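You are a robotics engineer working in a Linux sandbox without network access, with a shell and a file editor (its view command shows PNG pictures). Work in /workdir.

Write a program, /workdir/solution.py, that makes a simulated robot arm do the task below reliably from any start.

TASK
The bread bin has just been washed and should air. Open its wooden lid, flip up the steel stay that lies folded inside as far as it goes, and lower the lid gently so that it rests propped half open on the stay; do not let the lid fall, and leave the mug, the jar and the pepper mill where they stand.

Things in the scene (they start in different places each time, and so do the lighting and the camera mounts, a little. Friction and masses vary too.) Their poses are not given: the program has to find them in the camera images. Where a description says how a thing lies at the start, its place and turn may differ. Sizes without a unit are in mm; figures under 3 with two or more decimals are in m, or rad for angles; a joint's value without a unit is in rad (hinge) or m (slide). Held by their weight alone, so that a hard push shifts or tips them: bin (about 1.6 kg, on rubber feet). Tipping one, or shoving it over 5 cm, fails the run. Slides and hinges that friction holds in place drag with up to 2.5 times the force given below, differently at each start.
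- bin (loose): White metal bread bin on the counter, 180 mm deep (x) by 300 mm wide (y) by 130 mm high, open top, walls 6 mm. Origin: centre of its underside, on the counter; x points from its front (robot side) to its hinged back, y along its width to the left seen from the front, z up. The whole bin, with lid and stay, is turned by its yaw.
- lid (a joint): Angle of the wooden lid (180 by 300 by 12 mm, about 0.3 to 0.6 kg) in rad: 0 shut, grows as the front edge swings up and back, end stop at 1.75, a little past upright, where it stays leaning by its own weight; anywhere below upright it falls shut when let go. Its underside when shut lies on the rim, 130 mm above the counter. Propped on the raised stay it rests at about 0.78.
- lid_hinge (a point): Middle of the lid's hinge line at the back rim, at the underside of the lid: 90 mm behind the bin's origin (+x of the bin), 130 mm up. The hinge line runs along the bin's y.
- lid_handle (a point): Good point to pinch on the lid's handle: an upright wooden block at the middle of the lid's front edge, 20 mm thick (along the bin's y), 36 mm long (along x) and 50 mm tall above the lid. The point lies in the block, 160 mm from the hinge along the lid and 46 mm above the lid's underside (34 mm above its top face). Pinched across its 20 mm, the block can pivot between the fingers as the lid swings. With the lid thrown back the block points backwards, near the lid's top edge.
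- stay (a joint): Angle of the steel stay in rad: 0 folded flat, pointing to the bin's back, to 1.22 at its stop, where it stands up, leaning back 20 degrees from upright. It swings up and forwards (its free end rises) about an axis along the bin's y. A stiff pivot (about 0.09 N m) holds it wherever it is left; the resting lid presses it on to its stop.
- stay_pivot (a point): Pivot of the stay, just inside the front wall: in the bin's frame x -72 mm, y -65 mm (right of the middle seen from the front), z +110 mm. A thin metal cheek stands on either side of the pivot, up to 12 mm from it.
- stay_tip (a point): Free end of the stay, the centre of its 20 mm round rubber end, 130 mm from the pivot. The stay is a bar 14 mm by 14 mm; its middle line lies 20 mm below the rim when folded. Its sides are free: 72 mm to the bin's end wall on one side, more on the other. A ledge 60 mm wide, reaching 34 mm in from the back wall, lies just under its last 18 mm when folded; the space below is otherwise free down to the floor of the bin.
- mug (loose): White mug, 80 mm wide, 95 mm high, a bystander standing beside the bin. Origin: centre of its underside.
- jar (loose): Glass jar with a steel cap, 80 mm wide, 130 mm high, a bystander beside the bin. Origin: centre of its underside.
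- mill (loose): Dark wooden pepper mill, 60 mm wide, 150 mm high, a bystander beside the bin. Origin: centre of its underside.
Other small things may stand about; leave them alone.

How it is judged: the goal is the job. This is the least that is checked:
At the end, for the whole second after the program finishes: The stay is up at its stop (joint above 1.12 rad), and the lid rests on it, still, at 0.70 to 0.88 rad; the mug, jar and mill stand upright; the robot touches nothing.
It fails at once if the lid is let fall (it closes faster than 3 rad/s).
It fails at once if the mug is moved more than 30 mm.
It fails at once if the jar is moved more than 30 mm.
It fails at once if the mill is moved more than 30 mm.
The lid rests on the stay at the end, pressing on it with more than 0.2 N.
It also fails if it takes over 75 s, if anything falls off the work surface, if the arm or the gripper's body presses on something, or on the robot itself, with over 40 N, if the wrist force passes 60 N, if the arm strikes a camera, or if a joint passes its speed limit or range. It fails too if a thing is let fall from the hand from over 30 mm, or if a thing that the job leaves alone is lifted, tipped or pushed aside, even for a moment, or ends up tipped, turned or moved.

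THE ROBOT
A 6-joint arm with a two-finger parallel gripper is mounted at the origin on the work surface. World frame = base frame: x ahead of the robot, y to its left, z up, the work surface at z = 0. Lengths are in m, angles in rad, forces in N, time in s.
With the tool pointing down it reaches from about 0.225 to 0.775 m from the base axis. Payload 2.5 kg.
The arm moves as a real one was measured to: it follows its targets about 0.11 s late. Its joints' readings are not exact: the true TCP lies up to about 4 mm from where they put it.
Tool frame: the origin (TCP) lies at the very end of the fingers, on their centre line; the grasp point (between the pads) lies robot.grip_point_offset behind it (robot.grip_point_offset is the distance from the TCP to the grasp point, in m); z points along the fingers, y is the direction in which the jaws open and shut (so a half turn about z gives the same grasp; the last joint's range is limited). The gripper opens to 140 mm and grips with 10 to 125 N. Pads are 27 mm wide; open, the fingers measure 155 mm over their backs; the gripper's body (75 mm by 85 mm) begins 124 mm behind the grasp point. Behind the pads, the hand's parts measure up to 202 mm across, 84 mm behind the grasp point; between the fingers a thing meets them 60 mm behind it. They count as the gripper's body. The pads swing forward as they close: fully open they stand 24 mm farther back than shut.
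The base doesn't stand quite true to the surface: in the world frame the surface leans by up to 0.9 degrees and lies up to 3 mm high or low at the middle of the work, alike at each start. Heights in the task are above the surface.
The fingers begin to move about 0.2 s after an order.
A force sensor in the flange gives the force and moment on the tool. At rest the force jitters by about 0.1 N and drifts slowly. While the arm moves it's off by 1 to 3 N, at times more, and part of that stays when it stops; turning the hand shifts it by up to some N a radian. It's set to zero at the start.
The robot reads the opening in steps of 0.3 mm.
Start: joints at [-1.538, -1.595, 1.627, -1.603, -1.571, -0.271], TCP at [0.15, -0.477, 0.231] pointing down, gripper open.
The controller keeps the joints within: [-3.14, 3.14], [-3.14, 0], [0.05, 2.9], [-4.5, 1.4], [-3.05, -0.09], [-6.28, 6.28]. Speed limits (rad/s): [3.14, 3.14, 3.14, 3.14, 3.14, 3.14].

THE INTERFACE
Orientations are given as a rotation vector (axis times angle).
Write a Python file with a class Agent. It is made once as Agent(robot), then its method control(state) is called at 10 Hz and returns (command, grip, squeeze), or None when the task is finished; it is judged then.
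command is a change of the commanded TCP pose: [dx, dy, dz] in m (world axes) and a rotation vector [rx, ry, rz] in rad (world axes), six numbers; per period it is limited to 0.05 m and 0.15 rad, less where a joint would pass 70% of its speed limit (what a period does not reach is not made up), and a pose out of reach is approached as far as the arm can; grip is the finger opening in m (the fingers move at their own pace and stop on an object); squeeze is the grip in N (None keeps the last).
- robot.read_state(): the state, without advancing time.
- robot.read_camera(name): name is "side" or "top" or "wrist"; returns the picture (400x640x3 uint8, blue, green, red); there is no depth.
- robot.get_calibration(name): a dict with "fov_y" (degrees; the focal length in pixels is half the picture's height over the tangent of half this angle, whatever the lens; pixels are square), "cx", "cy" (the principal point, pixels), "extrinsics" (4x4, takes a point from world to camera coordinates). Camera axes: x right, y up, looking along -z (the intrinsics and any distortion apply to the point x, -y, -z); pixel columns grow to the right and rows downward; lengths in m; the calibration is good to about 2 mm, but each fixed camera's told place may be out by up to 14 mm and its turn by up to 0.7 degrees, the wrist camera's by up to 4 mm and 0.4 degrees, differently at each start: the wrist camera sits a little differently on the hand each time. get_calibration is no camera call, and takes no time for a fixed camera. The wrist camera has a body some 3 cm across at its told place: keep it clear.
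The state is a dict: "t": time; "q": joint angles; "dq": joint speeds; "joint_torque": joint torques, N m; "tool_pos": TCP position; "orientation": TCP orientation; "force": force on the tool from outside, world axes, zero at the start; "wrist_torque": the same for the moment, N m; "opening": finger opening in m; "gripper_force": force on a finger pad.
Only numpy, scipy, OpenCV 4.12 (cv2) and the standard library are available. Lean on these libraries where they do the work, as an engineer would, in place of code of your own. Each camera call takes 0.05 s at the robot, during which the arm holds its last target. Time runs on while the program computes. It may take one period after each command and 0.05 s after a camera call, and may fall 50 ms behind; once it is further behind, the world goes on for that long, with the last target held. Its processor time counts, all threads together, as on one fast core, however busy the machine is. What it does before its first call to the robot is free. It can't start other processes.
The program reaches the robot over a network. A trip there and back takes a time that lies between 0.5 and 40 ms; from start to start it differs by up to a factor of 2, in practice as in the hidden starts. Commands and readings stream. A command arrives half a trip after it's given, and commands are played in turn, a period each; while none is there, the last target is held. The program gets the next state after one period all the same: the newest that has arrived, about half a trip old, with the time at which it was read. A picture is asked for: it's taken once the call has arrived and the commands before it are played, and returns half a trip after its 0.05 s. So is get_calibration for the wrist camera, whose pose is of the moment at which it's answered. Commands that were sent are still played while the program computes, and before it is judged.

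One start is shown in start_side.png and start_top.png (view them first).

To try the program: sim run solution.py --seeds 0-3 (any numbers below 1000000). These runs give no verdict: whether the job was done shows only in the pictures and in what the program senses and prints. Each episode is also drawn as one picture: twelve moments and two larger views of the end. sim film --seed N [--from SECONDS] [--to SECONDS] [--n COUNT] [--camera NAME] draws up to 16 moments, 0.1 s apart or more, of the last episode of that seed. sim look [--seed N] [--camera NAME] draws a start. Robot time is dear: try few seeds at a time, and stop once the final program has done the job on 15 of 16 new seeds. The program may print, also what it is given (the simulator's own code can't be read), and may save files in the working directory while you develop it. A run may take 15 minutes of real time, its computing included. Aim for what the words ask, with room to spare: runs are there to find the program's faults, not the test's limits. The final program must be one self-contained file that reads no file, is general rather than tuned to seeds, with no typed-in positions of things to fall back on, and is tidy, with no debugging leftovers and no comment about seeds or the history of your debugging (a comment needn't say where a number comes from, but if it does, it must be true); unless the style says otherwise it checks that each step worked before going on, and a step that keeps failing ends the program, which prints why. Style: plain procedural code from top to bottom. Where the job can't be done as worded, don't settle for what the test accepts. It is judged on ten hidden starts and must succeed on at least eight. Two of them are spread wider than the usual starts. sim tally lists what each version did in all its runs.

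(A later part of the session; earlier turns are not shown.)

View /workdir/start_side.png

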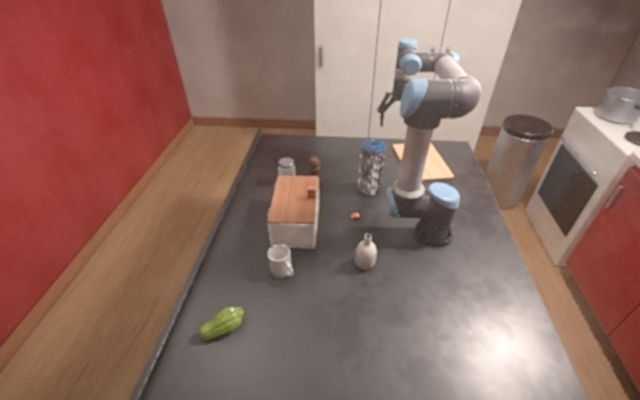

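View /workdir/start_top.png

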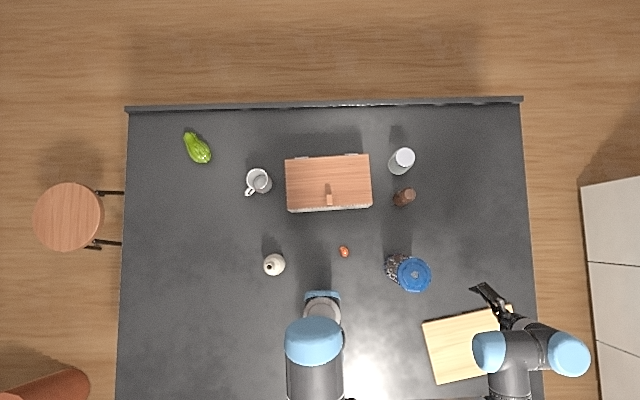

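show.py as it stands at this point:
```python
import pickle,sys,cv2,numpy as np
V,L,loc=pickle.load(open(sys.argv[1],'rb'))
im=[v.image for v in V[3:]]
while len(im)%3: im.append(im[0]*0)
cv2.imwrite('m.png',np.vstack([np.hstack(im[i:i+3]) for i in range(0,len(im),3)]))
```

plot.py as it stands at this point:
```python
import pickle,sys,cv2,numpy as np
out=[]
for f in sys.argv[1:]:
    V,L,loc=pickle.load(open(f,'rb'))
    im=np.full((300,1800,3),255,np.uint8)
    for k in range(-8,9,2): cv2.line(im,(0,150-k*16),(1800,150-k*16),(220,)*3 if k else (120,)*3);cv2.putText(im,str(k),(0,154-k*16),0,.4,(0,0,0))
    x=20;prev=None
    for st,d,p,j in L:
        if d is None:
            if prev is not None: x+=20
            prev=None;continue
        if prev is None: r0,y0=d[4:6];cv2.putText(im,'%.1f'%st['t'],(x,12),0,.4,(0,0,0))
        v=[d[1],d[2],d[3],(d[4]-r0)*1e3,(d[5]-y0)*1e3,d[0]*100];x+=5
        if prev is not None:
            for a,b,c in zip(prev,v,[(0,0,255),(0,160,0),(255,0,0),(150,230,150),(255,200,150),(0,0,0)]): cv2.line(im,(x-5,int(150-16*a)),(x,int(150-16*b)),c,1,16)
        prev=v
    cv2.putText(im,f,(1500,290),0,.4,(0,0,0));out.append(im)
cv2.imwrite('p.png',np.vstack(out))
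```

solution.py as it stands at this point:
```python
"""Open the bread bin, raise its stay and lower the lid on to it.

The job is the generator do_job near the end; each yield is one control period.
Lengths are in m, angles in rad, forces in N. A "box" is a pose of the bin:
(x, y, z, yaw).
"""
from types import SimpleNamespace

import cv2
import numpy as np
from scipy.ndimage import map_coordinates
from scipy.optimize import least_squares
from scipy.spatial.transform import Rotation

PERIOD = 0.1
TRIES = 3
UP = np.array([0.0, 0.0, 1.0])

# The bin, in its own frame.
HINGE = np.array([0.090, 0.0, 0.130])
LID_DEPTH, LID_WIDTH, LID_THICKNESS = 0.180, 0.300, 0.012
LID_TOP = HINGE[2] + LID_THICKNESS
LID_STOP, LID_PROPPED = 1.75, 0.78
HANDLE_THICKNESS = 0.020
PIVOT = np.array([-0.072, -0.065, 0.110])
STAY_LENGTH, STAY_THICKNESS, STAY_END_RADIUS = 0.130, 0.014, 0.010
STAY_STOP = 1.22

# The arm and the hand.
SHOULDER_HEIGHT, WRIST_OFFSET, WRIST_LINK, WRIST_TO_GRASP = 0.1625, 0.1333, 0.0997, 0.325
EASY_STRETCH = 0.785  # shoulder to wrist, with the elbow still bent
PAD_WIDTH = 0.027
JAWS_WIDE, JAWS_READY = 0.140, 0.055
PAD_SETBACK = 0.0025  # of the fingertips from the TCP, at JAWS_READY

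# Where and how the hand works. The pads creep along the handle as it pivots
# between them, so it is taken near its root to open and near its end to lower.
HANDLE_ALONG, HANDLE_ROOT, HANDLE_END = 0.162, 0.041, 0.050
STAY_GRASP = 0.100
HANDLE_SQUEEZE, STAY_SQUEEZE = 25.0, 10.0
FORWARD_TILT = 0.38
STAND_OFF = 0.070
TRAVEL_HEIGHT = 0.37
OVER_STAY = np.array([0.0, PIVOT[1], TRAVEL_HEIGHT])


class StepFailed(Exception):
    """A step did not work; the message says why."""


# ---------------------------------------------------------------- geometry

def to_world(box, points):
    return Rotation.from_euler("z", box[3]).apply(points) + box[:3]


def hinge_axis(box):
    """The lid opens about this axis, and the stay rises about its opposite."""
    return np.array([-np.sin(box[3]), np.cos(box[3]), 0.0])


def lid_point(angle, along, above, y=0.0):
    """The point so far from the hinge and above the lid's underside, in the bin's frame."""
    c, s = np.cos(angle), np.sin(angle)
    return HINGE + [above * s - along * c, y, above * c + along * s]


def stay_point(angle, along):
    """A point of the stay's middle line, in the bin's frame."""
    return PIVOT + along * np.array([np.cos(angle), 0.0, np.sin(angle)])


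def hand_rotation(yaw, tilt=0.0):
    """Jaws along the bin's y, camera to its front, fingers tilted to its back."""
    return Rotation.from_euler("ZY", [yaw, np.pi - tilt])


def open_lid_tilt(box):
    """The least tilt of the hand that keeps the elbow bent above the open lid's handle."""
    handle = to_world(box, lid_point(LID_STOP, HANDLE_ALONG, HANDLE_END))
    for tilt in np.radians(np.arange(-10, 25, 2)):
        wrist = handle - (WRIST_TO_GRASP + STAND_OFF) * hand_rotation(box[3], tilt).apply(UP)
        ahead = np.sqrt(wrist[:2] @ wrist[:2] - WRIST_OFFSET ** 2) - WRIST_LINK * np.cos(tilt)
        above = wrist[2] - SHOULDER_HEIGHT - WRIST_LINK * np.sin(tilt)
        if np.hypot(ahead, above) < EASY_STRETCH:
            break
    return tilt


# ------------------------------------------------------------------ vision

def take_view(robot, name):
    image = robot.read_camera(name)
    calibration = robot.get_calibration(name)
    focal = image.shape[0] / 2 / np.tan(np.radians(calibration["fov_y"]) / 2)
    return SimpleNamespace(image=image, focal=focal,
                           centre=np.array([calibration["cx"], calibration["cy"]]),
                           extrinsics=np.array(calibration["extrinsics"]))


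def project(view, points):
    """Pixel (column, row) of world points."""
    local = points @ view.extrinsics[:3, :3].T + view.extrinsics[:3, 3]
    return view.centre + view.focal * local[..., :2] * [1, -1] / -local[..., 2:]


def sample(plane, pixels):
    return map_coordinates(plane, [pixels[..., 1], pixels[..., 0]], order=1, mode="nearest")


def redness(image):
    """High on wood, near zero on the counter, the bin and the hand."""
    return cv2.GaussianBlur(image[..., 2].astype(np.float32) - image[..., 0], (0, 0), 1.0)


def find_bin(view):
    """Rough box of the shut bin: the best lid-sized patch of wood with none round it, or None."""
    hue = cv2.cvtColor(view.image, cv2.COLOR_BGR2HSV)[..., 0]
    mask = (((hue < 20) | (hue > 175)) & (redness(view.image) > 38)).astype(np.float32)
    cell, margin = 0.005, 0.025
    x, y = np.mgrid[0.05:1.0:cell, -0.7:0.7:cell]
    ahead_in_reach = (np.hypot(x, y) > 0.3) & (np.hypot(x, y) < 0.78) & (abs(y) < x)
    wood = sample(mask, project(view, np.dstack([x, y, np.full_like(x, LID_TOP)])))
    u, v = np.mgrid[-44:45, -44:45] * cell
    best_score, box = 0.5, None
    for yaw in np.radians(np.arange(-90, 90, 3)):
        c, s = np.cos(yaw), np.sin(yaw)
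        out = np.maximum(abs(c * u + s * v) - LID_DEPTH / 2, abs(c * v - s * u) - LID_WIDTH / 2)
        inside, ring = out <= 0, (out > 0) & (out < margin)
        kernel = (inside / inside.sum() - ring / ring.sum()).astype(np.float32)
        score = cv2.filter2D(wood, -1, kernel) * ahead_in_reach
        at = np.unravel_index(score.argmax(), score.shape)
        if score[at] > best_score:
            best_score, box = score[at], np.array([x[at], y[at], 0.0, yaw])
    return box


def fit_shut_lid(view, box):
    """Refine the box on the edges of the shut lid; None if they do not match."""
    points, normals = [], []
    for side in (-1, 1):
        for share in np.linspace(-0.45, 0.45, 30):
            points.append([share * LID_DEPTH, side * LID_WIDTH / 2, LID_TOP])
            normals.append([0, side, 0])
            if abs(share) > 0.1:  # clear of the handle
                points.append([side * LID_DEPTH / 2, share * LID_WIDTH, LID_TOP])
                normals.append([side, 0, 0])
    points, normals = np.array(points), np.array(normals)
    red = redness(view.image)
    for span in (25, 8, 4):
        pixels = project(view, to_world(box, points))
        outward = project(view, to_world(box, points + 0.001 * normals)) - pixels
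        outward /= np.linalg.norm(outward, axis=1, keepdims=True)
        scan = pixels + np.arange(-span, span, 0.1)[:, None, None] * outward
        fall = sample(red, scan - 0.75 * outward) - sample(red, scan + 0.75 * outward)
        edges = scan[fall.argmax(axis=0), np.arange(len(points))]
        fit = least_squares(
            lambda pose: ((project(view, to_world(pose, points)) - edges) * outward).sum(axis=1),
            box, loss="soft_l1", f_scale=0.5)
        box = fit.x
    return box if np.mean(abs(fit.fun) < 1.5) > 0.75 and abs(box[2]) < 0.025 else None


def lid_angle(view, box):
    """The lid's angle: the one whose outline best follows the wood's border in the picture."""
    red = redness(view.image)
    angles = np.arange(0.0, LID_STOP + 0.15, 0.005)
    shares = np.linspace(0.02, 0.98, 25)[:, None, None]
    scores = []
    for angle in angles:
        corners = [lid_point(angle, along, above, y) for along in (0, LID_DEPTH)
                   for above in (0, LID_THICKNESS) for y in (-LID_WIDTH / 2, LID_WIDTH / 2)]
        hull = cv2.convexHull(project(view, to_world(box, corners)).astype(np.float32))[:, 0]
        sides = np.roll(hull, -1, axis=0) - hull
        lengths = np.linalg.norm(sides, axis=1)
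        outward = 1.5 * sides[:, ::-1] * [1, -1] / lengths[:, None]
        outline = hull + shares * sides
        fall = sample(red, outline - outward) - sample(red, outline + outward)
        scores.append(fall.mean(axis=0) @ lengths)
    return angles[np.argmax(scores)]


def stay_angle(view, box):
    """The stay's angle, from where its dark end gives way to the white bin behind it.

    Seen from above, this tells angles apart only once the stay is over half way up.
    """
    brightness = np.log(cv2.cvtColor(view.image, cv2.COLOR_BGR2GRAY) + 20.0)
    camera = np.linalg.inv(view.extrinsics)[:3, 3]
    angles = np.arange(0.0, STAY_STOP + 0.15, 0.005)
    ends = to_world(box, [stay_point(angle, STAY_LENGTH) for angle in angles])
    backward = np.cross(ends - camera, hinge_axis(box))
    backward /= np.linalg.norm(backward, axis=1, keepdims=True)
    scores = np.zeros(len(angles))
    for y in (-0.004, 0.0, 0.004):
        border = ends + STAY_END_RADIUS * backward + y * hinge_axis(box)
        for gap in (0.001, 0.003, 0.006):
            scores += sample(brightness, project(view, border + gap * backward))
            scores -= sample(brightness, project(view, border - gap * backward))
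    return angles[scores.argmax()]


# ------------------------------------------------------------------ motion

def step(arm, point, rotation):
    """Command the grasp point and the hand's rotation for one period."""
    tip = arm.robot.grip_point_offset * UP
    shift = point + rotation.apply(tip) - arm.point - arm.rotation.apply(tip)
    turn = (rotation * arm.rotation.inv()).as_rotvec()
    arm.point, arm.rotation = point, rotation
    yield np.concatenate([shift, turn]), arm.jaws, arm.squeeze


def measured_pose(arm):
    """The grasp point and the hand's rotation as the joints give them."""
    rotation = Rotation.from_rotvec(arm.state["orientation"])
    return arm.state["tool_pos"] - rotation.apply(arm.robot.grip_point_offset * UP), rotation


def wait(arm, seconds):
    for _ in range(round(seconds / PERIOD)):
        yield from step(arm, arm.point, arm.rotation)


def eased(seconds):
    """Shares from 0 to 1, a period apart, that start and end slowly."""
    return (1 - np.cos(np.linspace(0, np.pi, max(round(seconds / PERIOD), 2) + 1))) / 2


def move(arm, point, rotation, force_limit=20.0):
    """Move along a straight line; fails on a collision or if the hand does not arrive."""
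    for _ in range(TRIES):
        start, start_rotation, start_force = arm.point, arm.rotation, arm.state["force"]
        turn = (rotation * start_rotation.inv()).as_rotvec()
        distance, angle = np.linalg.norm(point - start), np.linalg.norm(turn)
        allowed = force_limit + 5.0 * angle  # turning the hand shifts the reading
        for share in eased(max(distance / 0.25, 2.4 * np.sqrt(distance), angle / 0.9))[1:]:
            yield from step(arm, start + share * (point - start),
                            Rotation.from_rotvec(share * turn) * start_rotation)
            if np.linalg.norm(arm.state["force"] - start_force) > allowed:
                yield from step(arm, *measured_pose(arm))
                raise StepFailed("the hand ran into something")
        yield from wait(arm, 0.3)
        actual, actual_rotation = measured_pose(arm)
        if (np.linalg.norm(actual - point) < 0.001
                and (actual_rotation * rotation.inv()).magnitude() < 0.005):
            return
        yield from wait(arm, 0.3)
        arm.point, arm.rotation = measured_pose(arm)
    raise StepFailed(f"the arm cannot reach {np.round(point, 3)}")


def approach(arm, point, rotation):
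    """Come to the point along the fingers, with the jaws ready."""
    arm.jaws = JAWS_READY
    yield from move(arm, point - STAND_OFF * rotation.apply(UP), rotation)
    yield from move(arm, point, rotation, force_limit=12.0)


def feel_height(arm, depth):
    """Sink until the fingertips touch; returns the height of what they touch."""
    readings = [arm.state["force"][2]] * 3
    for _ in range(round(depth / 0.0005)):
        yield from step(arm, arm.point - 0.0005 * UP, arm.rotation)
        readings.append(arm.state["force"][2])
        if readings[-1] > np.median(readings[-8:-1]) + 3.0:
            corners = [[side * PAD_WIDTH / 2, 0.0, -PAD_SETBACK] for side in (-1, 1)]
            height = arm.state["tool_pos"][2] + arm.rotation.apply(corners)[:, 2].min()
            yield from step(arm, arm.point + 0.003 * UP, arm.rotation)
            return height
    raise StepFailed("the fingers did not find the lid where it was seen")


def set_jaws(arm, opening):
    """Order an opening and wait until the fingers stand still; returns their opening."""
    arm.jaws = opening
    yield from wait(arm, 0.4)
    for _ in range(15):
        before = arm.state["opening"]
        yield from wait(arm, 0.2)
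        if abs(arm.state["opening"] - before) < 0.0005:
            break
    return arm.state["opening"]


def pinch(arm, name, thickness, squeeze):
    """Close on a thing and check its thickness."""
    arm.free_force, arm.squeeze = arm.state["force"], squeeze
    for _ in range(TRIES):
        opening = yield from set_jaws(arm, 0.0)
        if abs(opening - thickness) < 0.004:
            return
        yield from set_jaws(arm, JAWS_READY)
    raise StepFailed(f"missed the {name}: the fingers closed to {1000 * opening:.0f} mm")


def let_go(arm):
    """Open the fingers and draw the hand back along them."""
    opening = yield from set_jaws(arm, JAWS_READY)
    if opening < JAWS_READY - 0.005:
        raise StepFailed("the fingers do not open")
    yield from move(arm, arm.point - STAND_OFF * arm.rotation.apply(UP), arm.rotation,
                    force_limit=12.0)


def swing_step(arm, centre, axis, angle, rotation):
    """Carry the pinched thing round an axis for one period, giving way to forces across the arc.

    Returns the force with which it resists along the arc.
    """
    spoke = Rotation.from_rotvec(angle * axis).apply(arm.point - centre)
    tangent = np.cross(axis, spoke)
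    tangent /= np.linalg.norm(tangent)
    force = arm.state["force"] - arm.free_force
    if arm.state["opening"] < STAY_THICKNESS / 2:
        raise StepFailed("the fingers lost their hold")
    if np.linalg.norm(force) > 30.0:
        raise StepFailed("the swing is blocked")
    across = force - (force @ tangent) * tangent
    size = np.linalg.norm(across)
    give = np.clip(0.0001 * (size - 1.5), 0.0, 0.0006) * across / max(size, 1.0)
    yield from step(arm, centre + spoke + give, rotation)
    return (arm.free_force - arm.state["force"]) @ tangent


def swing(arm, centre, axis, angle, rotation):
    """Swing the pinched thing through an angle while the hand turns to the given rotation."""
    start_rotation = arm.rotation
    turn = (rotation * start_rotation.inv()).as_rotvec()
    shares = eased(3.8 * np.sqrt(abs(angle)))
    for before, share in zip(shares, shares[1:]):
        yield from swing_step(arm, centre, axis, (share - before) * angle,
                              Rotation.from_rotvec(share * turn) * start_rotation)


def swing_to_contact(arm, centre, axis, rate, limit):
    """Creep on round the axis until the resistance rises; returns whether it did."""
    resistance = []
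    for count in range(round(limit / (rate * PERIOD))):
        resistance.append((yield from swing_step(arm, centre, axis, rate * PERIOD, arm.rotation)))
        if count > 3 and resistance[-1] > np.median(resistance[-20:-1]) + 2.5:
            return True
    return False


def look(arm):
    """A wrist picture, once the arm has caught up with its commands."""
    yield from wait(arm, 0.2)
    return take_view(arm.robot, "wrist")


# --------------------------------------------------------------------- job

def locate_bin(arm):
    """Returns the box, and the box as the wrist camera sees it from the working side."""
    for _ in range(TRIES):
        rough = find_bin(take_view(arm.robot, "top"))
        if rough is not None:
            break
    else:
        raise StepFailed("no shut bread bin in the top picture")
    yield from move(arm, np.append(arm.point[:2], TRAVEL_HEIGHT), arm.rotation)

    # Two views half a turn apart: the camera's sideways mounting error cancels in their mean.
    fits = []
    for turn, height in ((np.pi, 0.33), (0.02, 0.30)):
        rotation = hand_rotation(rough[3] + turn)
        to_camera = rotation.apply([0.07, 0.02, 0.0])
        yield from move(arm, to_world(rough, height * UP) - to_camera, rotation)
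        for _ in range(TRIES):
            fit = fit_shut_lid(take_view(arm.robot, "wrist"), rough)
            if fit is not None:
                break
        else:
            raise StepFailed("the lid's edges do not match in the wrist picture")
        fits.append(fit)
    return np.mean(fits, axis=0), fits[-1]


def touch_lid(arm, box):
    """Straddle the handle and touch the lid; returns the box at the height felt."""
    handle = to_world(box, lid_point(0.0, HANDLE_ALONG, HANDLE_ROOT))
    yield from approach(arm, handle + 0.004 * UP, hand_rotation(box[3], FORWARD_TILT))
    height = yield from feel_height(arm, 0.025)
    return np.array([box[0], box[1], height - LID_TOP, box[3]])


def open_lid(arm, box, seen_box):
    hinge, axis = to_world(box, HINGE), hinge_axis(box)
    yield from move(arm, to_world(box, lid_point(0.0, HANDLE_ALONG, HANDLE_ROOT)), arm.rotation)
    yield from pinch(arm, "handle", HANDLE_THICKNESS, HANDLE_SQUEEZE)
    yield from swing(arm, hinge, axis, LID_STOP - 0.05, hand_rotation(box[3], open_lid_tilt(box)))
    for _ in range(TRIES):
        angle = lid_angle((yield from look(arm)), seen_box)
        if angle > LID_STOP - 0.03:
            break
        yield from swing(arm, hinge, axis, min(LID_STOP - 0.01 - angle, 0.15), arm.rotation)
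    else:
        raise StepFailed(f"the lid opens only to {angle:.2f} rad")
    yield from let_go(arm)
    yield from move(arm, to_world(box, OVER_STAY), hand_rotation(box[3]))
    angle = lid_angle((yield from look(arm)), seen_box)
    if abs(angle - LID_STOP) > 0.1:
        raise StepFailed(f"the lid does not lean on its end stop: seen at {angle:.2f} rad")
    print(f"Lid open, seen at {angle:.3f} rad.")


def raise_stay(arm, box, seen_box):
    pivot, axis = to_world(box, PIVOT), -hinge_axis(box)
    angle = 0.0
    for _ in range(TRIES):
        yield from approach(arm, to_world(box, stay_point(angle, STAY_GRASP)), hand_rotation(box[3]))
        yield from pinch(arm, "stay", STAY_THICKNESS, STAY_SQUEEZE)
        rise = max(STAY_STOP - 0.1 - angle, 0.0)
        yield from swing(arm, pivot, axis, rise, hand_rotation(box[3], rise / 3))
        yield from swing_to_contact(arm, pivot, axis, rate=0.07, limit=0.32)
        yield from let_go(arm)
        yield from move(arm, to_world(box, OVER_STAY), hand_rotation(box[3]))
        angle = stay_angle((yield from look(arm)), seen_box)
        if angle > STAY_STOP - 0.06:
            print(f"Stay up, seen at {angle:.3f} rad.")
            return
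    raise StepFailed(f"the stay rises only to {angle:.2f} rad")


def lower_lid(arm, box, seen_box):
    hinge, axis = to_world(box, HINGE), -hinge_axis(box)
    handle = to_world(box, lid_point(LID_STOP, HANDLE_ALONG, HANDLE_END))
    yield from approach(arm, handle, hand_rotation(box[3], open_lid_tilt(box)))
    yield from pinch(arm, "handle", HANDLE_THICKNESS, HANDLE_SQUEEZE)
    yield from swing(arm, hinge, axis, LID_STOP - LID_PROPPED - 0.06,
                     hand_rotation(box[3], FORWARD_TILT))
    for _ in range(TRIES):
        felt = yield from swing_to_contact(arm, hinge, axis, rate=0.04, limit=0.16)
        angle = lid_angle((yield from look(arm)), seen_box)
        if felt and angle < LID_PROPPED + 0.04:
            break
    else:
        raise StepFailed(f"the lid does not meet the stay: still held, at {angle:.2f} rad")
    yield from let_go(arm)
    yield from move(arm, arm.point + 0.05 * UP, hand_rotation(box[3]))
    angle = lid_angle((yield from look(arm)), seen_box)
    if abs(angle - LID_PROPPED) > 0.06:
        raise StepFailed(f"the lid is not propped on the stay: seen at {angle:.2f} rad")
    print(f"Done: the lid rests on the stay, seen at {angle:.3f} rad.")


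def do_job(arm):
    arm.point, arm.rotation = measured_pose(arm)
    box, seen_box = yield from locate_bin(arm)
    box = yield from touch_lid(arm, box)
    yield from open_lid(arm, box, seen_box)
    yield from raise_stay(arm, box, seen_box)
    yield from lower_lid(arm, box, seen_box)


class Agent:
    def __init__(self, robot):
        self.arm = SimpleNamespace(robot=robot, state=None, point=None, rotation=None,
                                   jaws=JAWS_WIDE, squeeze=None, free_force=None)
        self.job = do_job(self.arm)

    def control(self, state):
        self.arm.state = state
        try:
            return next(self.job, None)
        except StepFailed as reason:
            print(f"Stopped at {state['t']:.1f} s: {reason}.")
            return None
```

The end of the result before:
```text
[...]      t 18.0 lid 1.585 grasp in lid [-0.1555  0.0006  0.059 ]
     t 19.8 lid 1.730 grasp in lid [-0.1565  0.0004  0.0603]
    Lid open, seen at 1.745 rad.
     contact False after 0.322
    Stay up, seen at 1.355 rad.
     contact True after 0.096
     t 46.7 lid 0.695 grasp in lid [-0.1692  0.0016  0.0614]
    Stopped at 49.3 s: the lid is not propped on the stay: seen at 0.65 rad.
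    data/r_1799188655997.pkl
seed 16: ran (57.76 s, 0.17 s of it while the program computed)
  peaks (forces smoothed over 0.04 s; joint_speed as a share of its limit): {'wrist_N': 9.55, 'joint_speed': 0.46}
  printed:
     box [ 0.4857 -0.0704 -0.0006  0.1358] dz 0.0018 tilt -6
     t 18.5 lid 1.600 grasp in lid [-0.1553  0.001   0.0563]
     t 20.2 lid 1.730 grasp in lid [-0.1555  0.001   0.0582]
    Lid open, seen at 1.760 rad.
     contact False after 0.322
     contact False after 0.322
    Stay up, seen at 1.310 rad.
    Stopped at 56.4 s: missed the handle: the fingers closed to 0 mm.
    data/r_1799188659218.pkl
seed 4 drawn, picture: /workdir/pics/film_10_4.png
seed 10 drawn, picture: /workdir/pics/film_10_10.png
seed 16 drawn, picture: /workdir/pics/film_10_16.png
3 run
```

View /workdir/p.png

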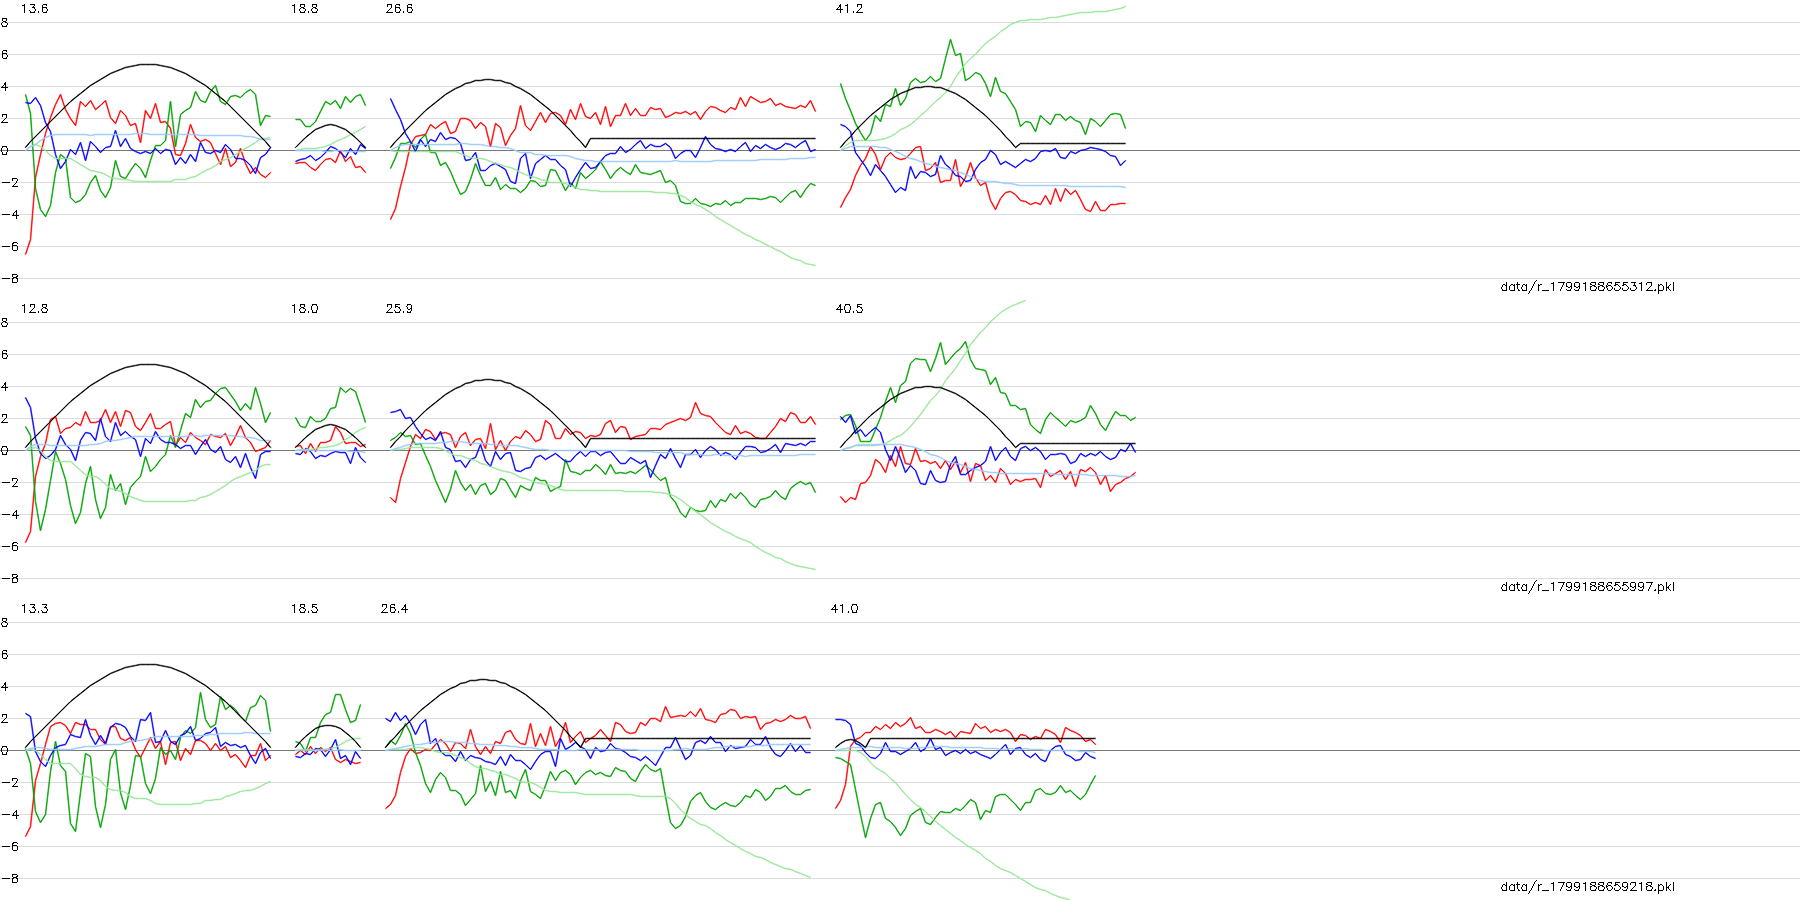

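```bash
cd /workdir; cat > show.py <<'E'
import pickle,sys
exec(open('solution.py').read())
V,L,loc=pickle.load(open(sys.argv[1],'rb'));box=loc['seen_box']
im=[]
for v in V[3:]:
    i=v.image.copy()
    p=project(v,to_world(box,[[.09,.15,.13],[-.09,.15,.13],[-.09,-.15,.13],[.09,-.15,.13]]))
    cv2.polylines(i,[(p*16).astype(np.int32)],True,(0,255,0),1,16,4);im.append(i)
while len(im)%3: im.append(im[0]*0)
cv2.imwrite('m.png',np.vstack([np.hstack(im[i:i+3]) for i in range(0,len(im),3)]))
E
python3 show.py data/r_1799188655997.pkl
```

View /workdir/m.png

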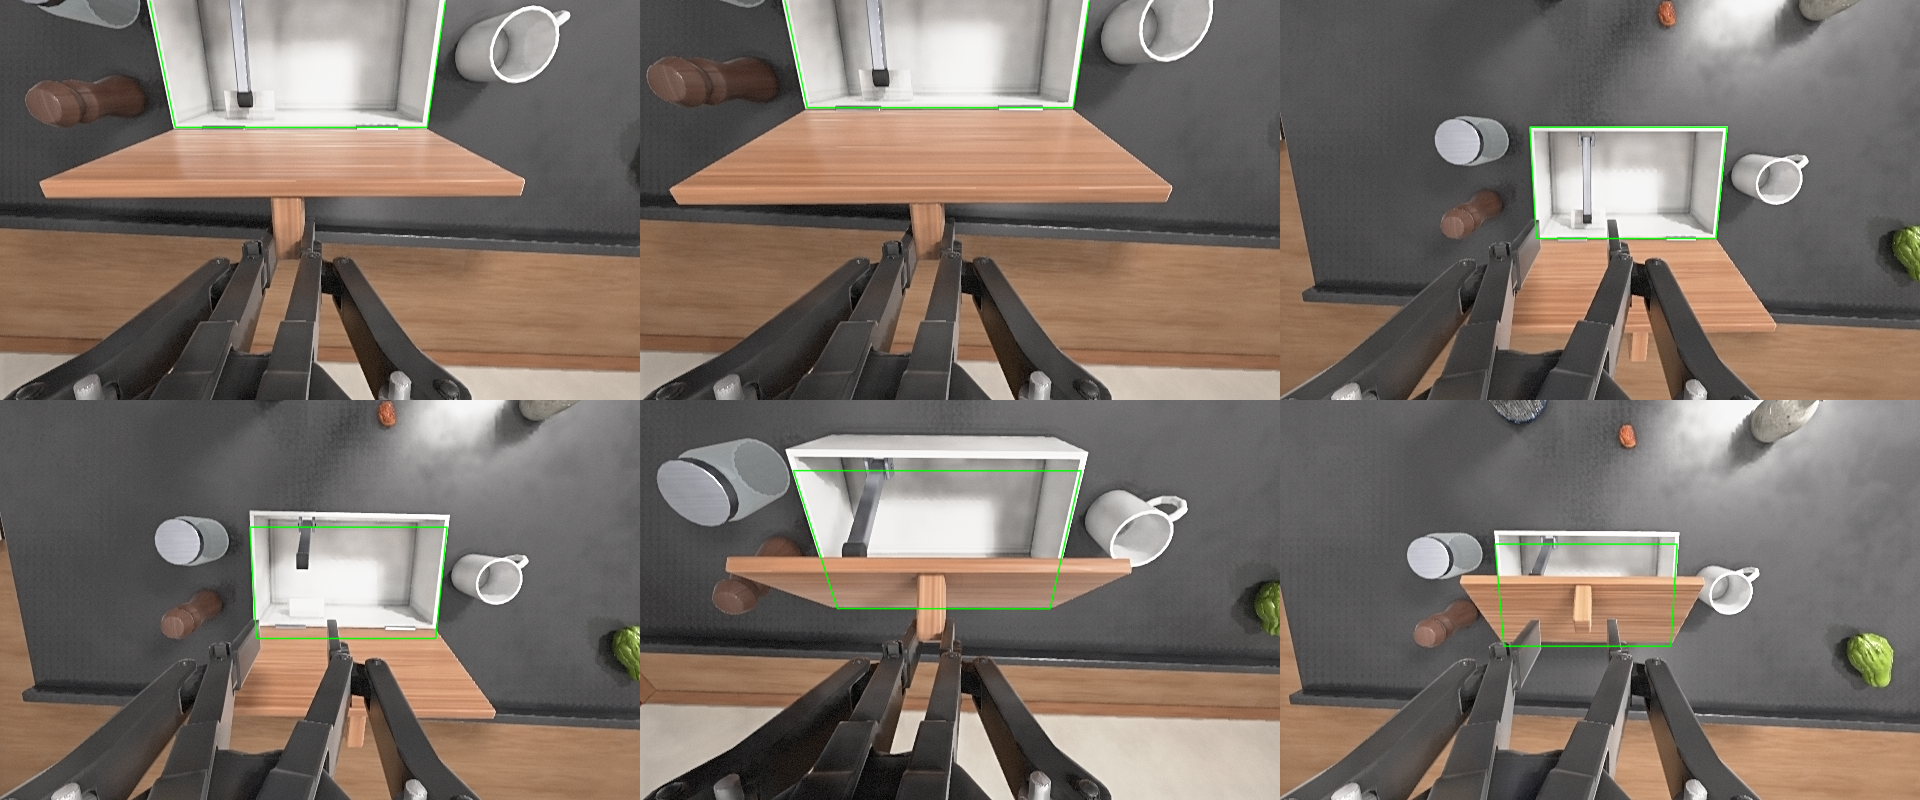

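```bash
cd /workdir; python3 - <<'E'
import re
s=open('solution.py').read()
def fn(name,new):
    global s
    m=re.search(r'^def %s\(.*?(?=^\n\n)'%name,s,re.S|re.M); s=s[:m.start()]+new.lstrip('\n')+s[m.end():]
def rep(a,b):
    global s
    assert a in s,a; s=s.replace(a,b)
fn('fit_shut_lid','''
def fit_outline(view, plane, box, height, sides, free):
    """Refine the box on sides of the bin's outline, where the picture plane falls outwards.

    The sides are given by their outward normals; free lists the entries of the
    box that may change. Returns None if the edges do not match.
    """
    shares = [share for share in np.linspace(-0.45, 0.45, 36) if abs(share) > 0.1]  # no handle
    points = np.array([[(nx / 2 + share * ny) * LID_DEPTH, (ny / 2 + share * nx) * LID_WIDTH, height]
                       for nx, ny in sides for share in shares])
    normals = np.array([[nx, ny, 0.0] for nx, ny in sides for _ in shares])
    basis = np.eye(4)[free]
    for span in (25, 8, 4):
        pixels = project(view, to_world(box, points))
        outward = project(view, to_world(box, points + 0.001 * normals)) - pixels
        outward /= np.linalg.norm(outward, axis=1, keepdims=True)
        scan = pixels + np.arange(-span, span, 0.1)[:, None, None] * outward
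        fall = sample(plane, scan - 0.75 * outward) - sample(plane, scan + 0.75 * outward)
        edges = scan[fall.argmax(axis=0), np.arange(len(points))]

        def misses(change):
            moved = project(view, to_world(box + change @ basis, points))
            return ((moved - edges) * outward).sum(axis=1)

        fit = least_squares(misses, np.zeros(len(free)), loss="soft_l1", f_scale=0.5)
        box = box + fit.x @ basis
    matched = (abs(fit.fun) < 1.5).reshape(len(sides), -1).mean(axis=1)
    return box if matched.min() > 0.6 and abs(box[2]) < 0.025 else None


def fit_shut_lid(view, box):
    return fit_outline(view, redness(view.image), box, LID_TOP,
                       sides=[(-1, 0), (1, 0), (0, -1), (0, 1)], free=[0, 1, 2, 3])


def bin_shift(view, box):
    """How far the open bin's white rim lies from the box; zero if glare hides the rim."""
    whiteness = cv2.GaussianBlur(view.image.min(axis=2).astype(np.float32), (0, 0), 0.7)
    fit = fit_outline(view, whiteness, box, HINGE[2],
                      sides=[(-1, 0), (0, -1), (0, 1)], free=[0, 1, 3])
    return np.zeros(4) if fit is None else fit - box
''')
fn('feel_height','''
def creep_to_contact(arm, target, threshold):
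    """Creep towards the target until the resistance rises; returns whether it did."""
    distance = np.linalg.norm(target - arm.point)
    direction = (target - arm.point) / distance
    resistance = []
    for point in np.linspace(arm.point, target, round(distance / CREEP_STEP) + 1)[1:]:
        yield from step(arm, point, arm.rotation)
        resistance.append(-arm.state["force"] @ direction)
        if has_risen(resistance, threshold):
            return True
    return False
''')
rep('def creep_to_contact','''def has_risen(resistance, threshold):
    """Whether the newest force reading stands out from those before it."""
    return len(resistance) > 5 and resistance[-1] > np.median(resistance[3:-1][-15:]) + threshold


def creep_to_contact''')
rep("for count in range(round(limit","for _ in range(round(limit")
rep("count > 3 and resistance[-1] > np.median(resistance[-20:-1]) + 2.5","has_risen(resistance, 2.5)")
rep("STAND_OFF = 0.070\n","STAND_OFF = 0.070\nCREEP_STEP = 0.0005\n")
rep("0.162, 0.041, 0.050","0.166, 0.041, 0.048")
rep("= 25.0, 10.0","= 20.0, 10.0")
rep("STAY_GRASP = 0.100\n","STAY_GRASP = 0.100\nSTAY_LIFTED = 0.80\n")
rep("0.0001 * (size","0.00006 * (size")
rep('''def hand_rotation''','''def behind_stay(angle):
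    """The grasp point with the shut fingers against the back of the stay's end, in the bin's frame.

    It rises a little faster than the end, so that friction helps to lift the stay.
    """
    offset = [STAY_END_RADIUS + PAD_WIDTH / 2, 0.0, 0.015 * (angle - STAY_STOP)]
    return stay_point(angle, STAY_LENGTH) + offset


def hand_rotation''')
fn('touch_lid','''
def touch_lid(arm, box):
    """Straddle the handle and touch the lid; returns the box at the height felt."""
    handle = to_world(box, lid_point(0.0, HANDLE_ALONG, HANDLE_ROOT))
    yield from approach(arm, handle + 0.006 * UP, hand_rotation(box[3], FORWARD_TILT))
    for _ in range(TRIES):
        free_force = arm.state["force"]
        if not (yield from creep_to_contact(arm, handle - 0.018 * UP, threshold=3.0)):
            break
        corners = [[side * PAD_WIDTH / 2, 0.0, -PAD_SETBACK] for side in (-1, 1)]
        height = arm.state["tool_pos"][2] + arm.rotation.apply(corners)[:, 2].min()
        yield from wait(arm, 0.1)
        if (arm.state["force"] - free_force) @ UP > 3.0:
            yield from step(arm, arm.point + 0.003 * UP, arm.rotation)
            yield from wait(arm, 0.3)
            return np.array([box[0], box[1], height - LID_TOP, box[3]])
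    raise StepFailed("the fingers do not find the lid where it was seen")
''')
rep('''    yield from move(arm, to_world(box, OVER_STAY), hand_rotation(box[3]))
    angle = lid_angle((yield from look(arm)), seen_box)
    if abs(angle - LID_STOP) > 0.1:
        raise StepFailed(f"the lid does not lean on its end stop: seen at {angle:.2f} rad")
    print(f"Lid open, seen at {angle:.3f} rad.")
''','''

def survey(arm, box, seen_box):
    """Check from above that the lid leans open; returns both boxes, updated, and the picture."""
    yield from move(arm, to_world(box, OVER_STAY), hand_rotation(box[3]))
    view = yield from look(arm)
    shift = bin_shift(view, seen_box)
    angle = lid_angle(view, seen_box + shift)
    if abs(angle - LID_STOP) > 0.08:
        raise StepFailed(f"the lid does not lean on its end stop: seen at {angle:.2f} rad")
    print(f"Lid open at {angle:.3f} rad, bin shifted {1000 * np.hypot(*shift[:2]):.1f} mm.")
    return box + shift, seen_box + shift, view
''')
fn('raise_stay','''
def lift_stay(arm, box):
    """Pinch the folded stay and lift it until the fingers fit behind its end."""
    yield from approach(arm, to_world(box, stay_point(0.0, STAY_GRASP)), hand_rotation(box[3]))
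    yield from pinch(arm, "stay", STAY_THICKNESS, STAY_SQUEEZE)
    yield from swing(arm, to_world(box, PIVOT), -hinge_axis(box), STAY_LIFTED, arm.rotation)
    yield from open_jaws(arm)


def push_stay_home(arm, box, seen_box):
    """Push the stay to its stop with shut fingers; returns both boxes, updated.

    A pinch drags nearly hard enough to slide the bin and would hide the stop.
    """
    for _ in range(TRIES):
        first, last = STAY_LIFTED - 0.25, STAY_STOP - 0.08
        yield from move(arm, to_world(box, behind_stay(first)), arm.rotation, force_limit=12.0)
        if (yield from set_jaws(arm, 0.0)) > 0.004:
            raise StepFailed("the stay did not keep its lifted angle")
        for share in eased(2.5)[1:]:
            yield from step(arm, to_world(box, behind_stay(first + share * (last - first))), arm.rotation)
        felt = yield from creep_to_contact(arm, to_world(box, behind_stay(STAY_STOP + 0.05)), threshold=2.0)
        yield from move(arm, to_world(box, behind_stay(last)), arm.rotation)
        arm.jaws = JAWS_READY
        box, seen_box, view = yield from survey(arm, box, seen_box)
        angle = stay_angle(view, seen_box)
        print(f"Stay at {angle:.3f} rad, its stop {'felt' if felt else 'not felt'}.")
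        if angle > STAY_STOP - (0.05 if felt else 0.02):
            return box, seen_box
    raise StepFailed(f"the stay rises only to {angle:.2f} rad")
''')
fn('let_go','''
def open_jaws(arm):
    if (yield from set_jaws(arm, JAWS_READY)) < JAWS_READY - 0.005:
        raise StepFailed("the fingers do not open")


def let_go(arm):
    """Open the fingers and draw the hand back along them."""
    yield from open_jaws(arm)
    yield from move(arm, arm.point - STAND_OFF * arm.rotation.apply(UP), arm.rotation,
                    force_limit=12.0)
''')
rep('''    yield from raise_stay(arm, box, seen_box)
''','''    box, seen_box, _ = yield from survey(arm, box, seen_box)
    yield from lift_stay(arm, box)
    box, seen_box = yield from push_stay_home(arm, box, seen_box)
''')
rep("axis, LID_STOP - 0.05, hand","axis, LID_STOP - 0.02, hand")
open('solution.py','w').write(s)
E
cat >> z_dev.py <<'E'
_cc=creep_to_contact
def creep_to_contact(arm,t,threshold):
    r=yield from _cc(arm,t,threshold);print(' creep',r,'left %.1f mm'%(1e3*np.linalg.norm(t-arm.point)),np.round(_R[0][-14:],1));return r
_hr=has_risen;_R=[0]
def has_risen(r,t): _R[0]=np.array(r)-r[0];return _hr(r,t)
E
python3 - <<'E'
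import pickle,glob
exec(open('/workdir/solution.py').read())
np.set_printoptions(precision=4,suppress=True)
for f in sorted(glob.glob('/workdir/data/r_*')):
    V,L,loc=pickle.load(open(f,'rb'));b=loc['seen_box']
    for v in V[5:7]:
        sh=bin_shift(v,b);b=b+sh;print(sh,lid_angle(v,b),stay_angle(v,b))
    print([lid_angle(v,b) for v in V[7:]])
E
cat solution.py z_dev.py > dev.py; mv data/r_* old; sim run dev.py --seeds 10,16;python3 plot.py data/r_*; python3 show.py $(ls data/r_*|tail -1)
```

View /workdir/m.png

```text
[-0.0008 -0.0001  0.      0.0065] 1.7550000000000001 0.045
[-0.0164  0.0077  0.     -0.034 ] 1.7550000000000001 1.215
[np.float64(0.8), np.float64(0.795)]
[-0.0011  0.0004  0.      0.0046] 1.76 0.085
[-0.0199 -0.0022  0.     -0.0237] 1.7550000000000001 1.21
[np.float64(0.81), np.float64(0.8)]
[-0.0005  0.0006  0.      0.0024] 1.7650000000000001 0.08
[-0.0201 -0.0044  0.     -0.0226] 1.7650000000000001 1.21
[np.float64(1.61)]
seed 10: ran (52.48 s, 0.31 s of it while the program computed)
  peaks (forces smoothed over 0.04 s; joint_speed as a share of its limit): {'wrist_N': 11.38, 'joint_speed': 0.58}
  printed:
     creep True left 13.5 mm [-0.3  0.3  0.2 -0.1  0.4 -0.2 -0.2 -0.2  0.   0.2 -0.  -0.3  2.2  5.9]
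     box [ 0.6124 -0.1356 -0.0009  0.0652] dz 0.0054 tilt 12
     t 18.8 lid 1.640 grasp in lid [-0.1602  0.0006  0.0553]
     t 20.3 lid 1.735 grasp in lid [-0.1606  0.0005  0.0563]
    Lid open at 1.760 rad, bin shifted 1.2 mm.
     creep True left 7.1 mm [ 0.2  0.1  0.3 -0.3 -0.2 -0.5 -0.5 -0.5 -0.4 -1.  -0.7 -0.3  0.5  3.7]
    Lid open at 1.760 rad, bin shifted 0.7 mm.
    Stay at 1.215 rad, its stop felt.
     contact True after 0.112
     t 48.4 lid 0.805 grasp in lid [-0.1681  0.0017  0.034 ]
    Done: the lid rests on the stay, seen at 0.800 rad.
    data/r_1799188745139.pkl
seed 16: ran (52.49 s, 0.32 s of it while the program computed)
  peaks (forces smoothed over 0.04 s; joint_speed as a share of its limit): {'wrist_N': 13.23, 'joint_speed': 0.46}
  printed:
     creep True left 10.0 mm [-0.4 -0.7 -1.  -0.3 -0.5 -0.9 -0.6 -0.6 -0.2 -0.6 -0.   0.3  1.7  6.4]
     box [ 0.4857 -0.0704 -0.0006  0.1357] dz 0.0018 tilt -6
     t 19.3 lid 1.650 grasp in lid [-0.1598  0.001   0.0533]
     t 20.7 lid 1.735 grasp in lid [-0.1599  0.001   0.0543]
    Lid open at 1.760 rad, bin shifted 0.7 mm.
     creep True left 7.1 mm [ 0.2  0.3  0.4  0.4  0.2  0.6  0.6  0.6  0.6  0.1  0.5 -0.1  0.5  3.9]
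    Lid open at 1.765 rad, bin shifted 0.7 mm.
    Stay at 1.210 rad, its stop felt.
     contact True after 0.096
     t 48.4 lid 0.795 grasp in lid [-0.1677  0.0015  0.0387]
    Done: the lid rests on the stay, seen at 0.800 rad.
    data/r_1799188744954.pkl
seed 10 drawn, picture: /workdir/pics/film_12_10.png
seed 16 drawn, picture: /workdir/pics/film_12_16.png
2 run
```

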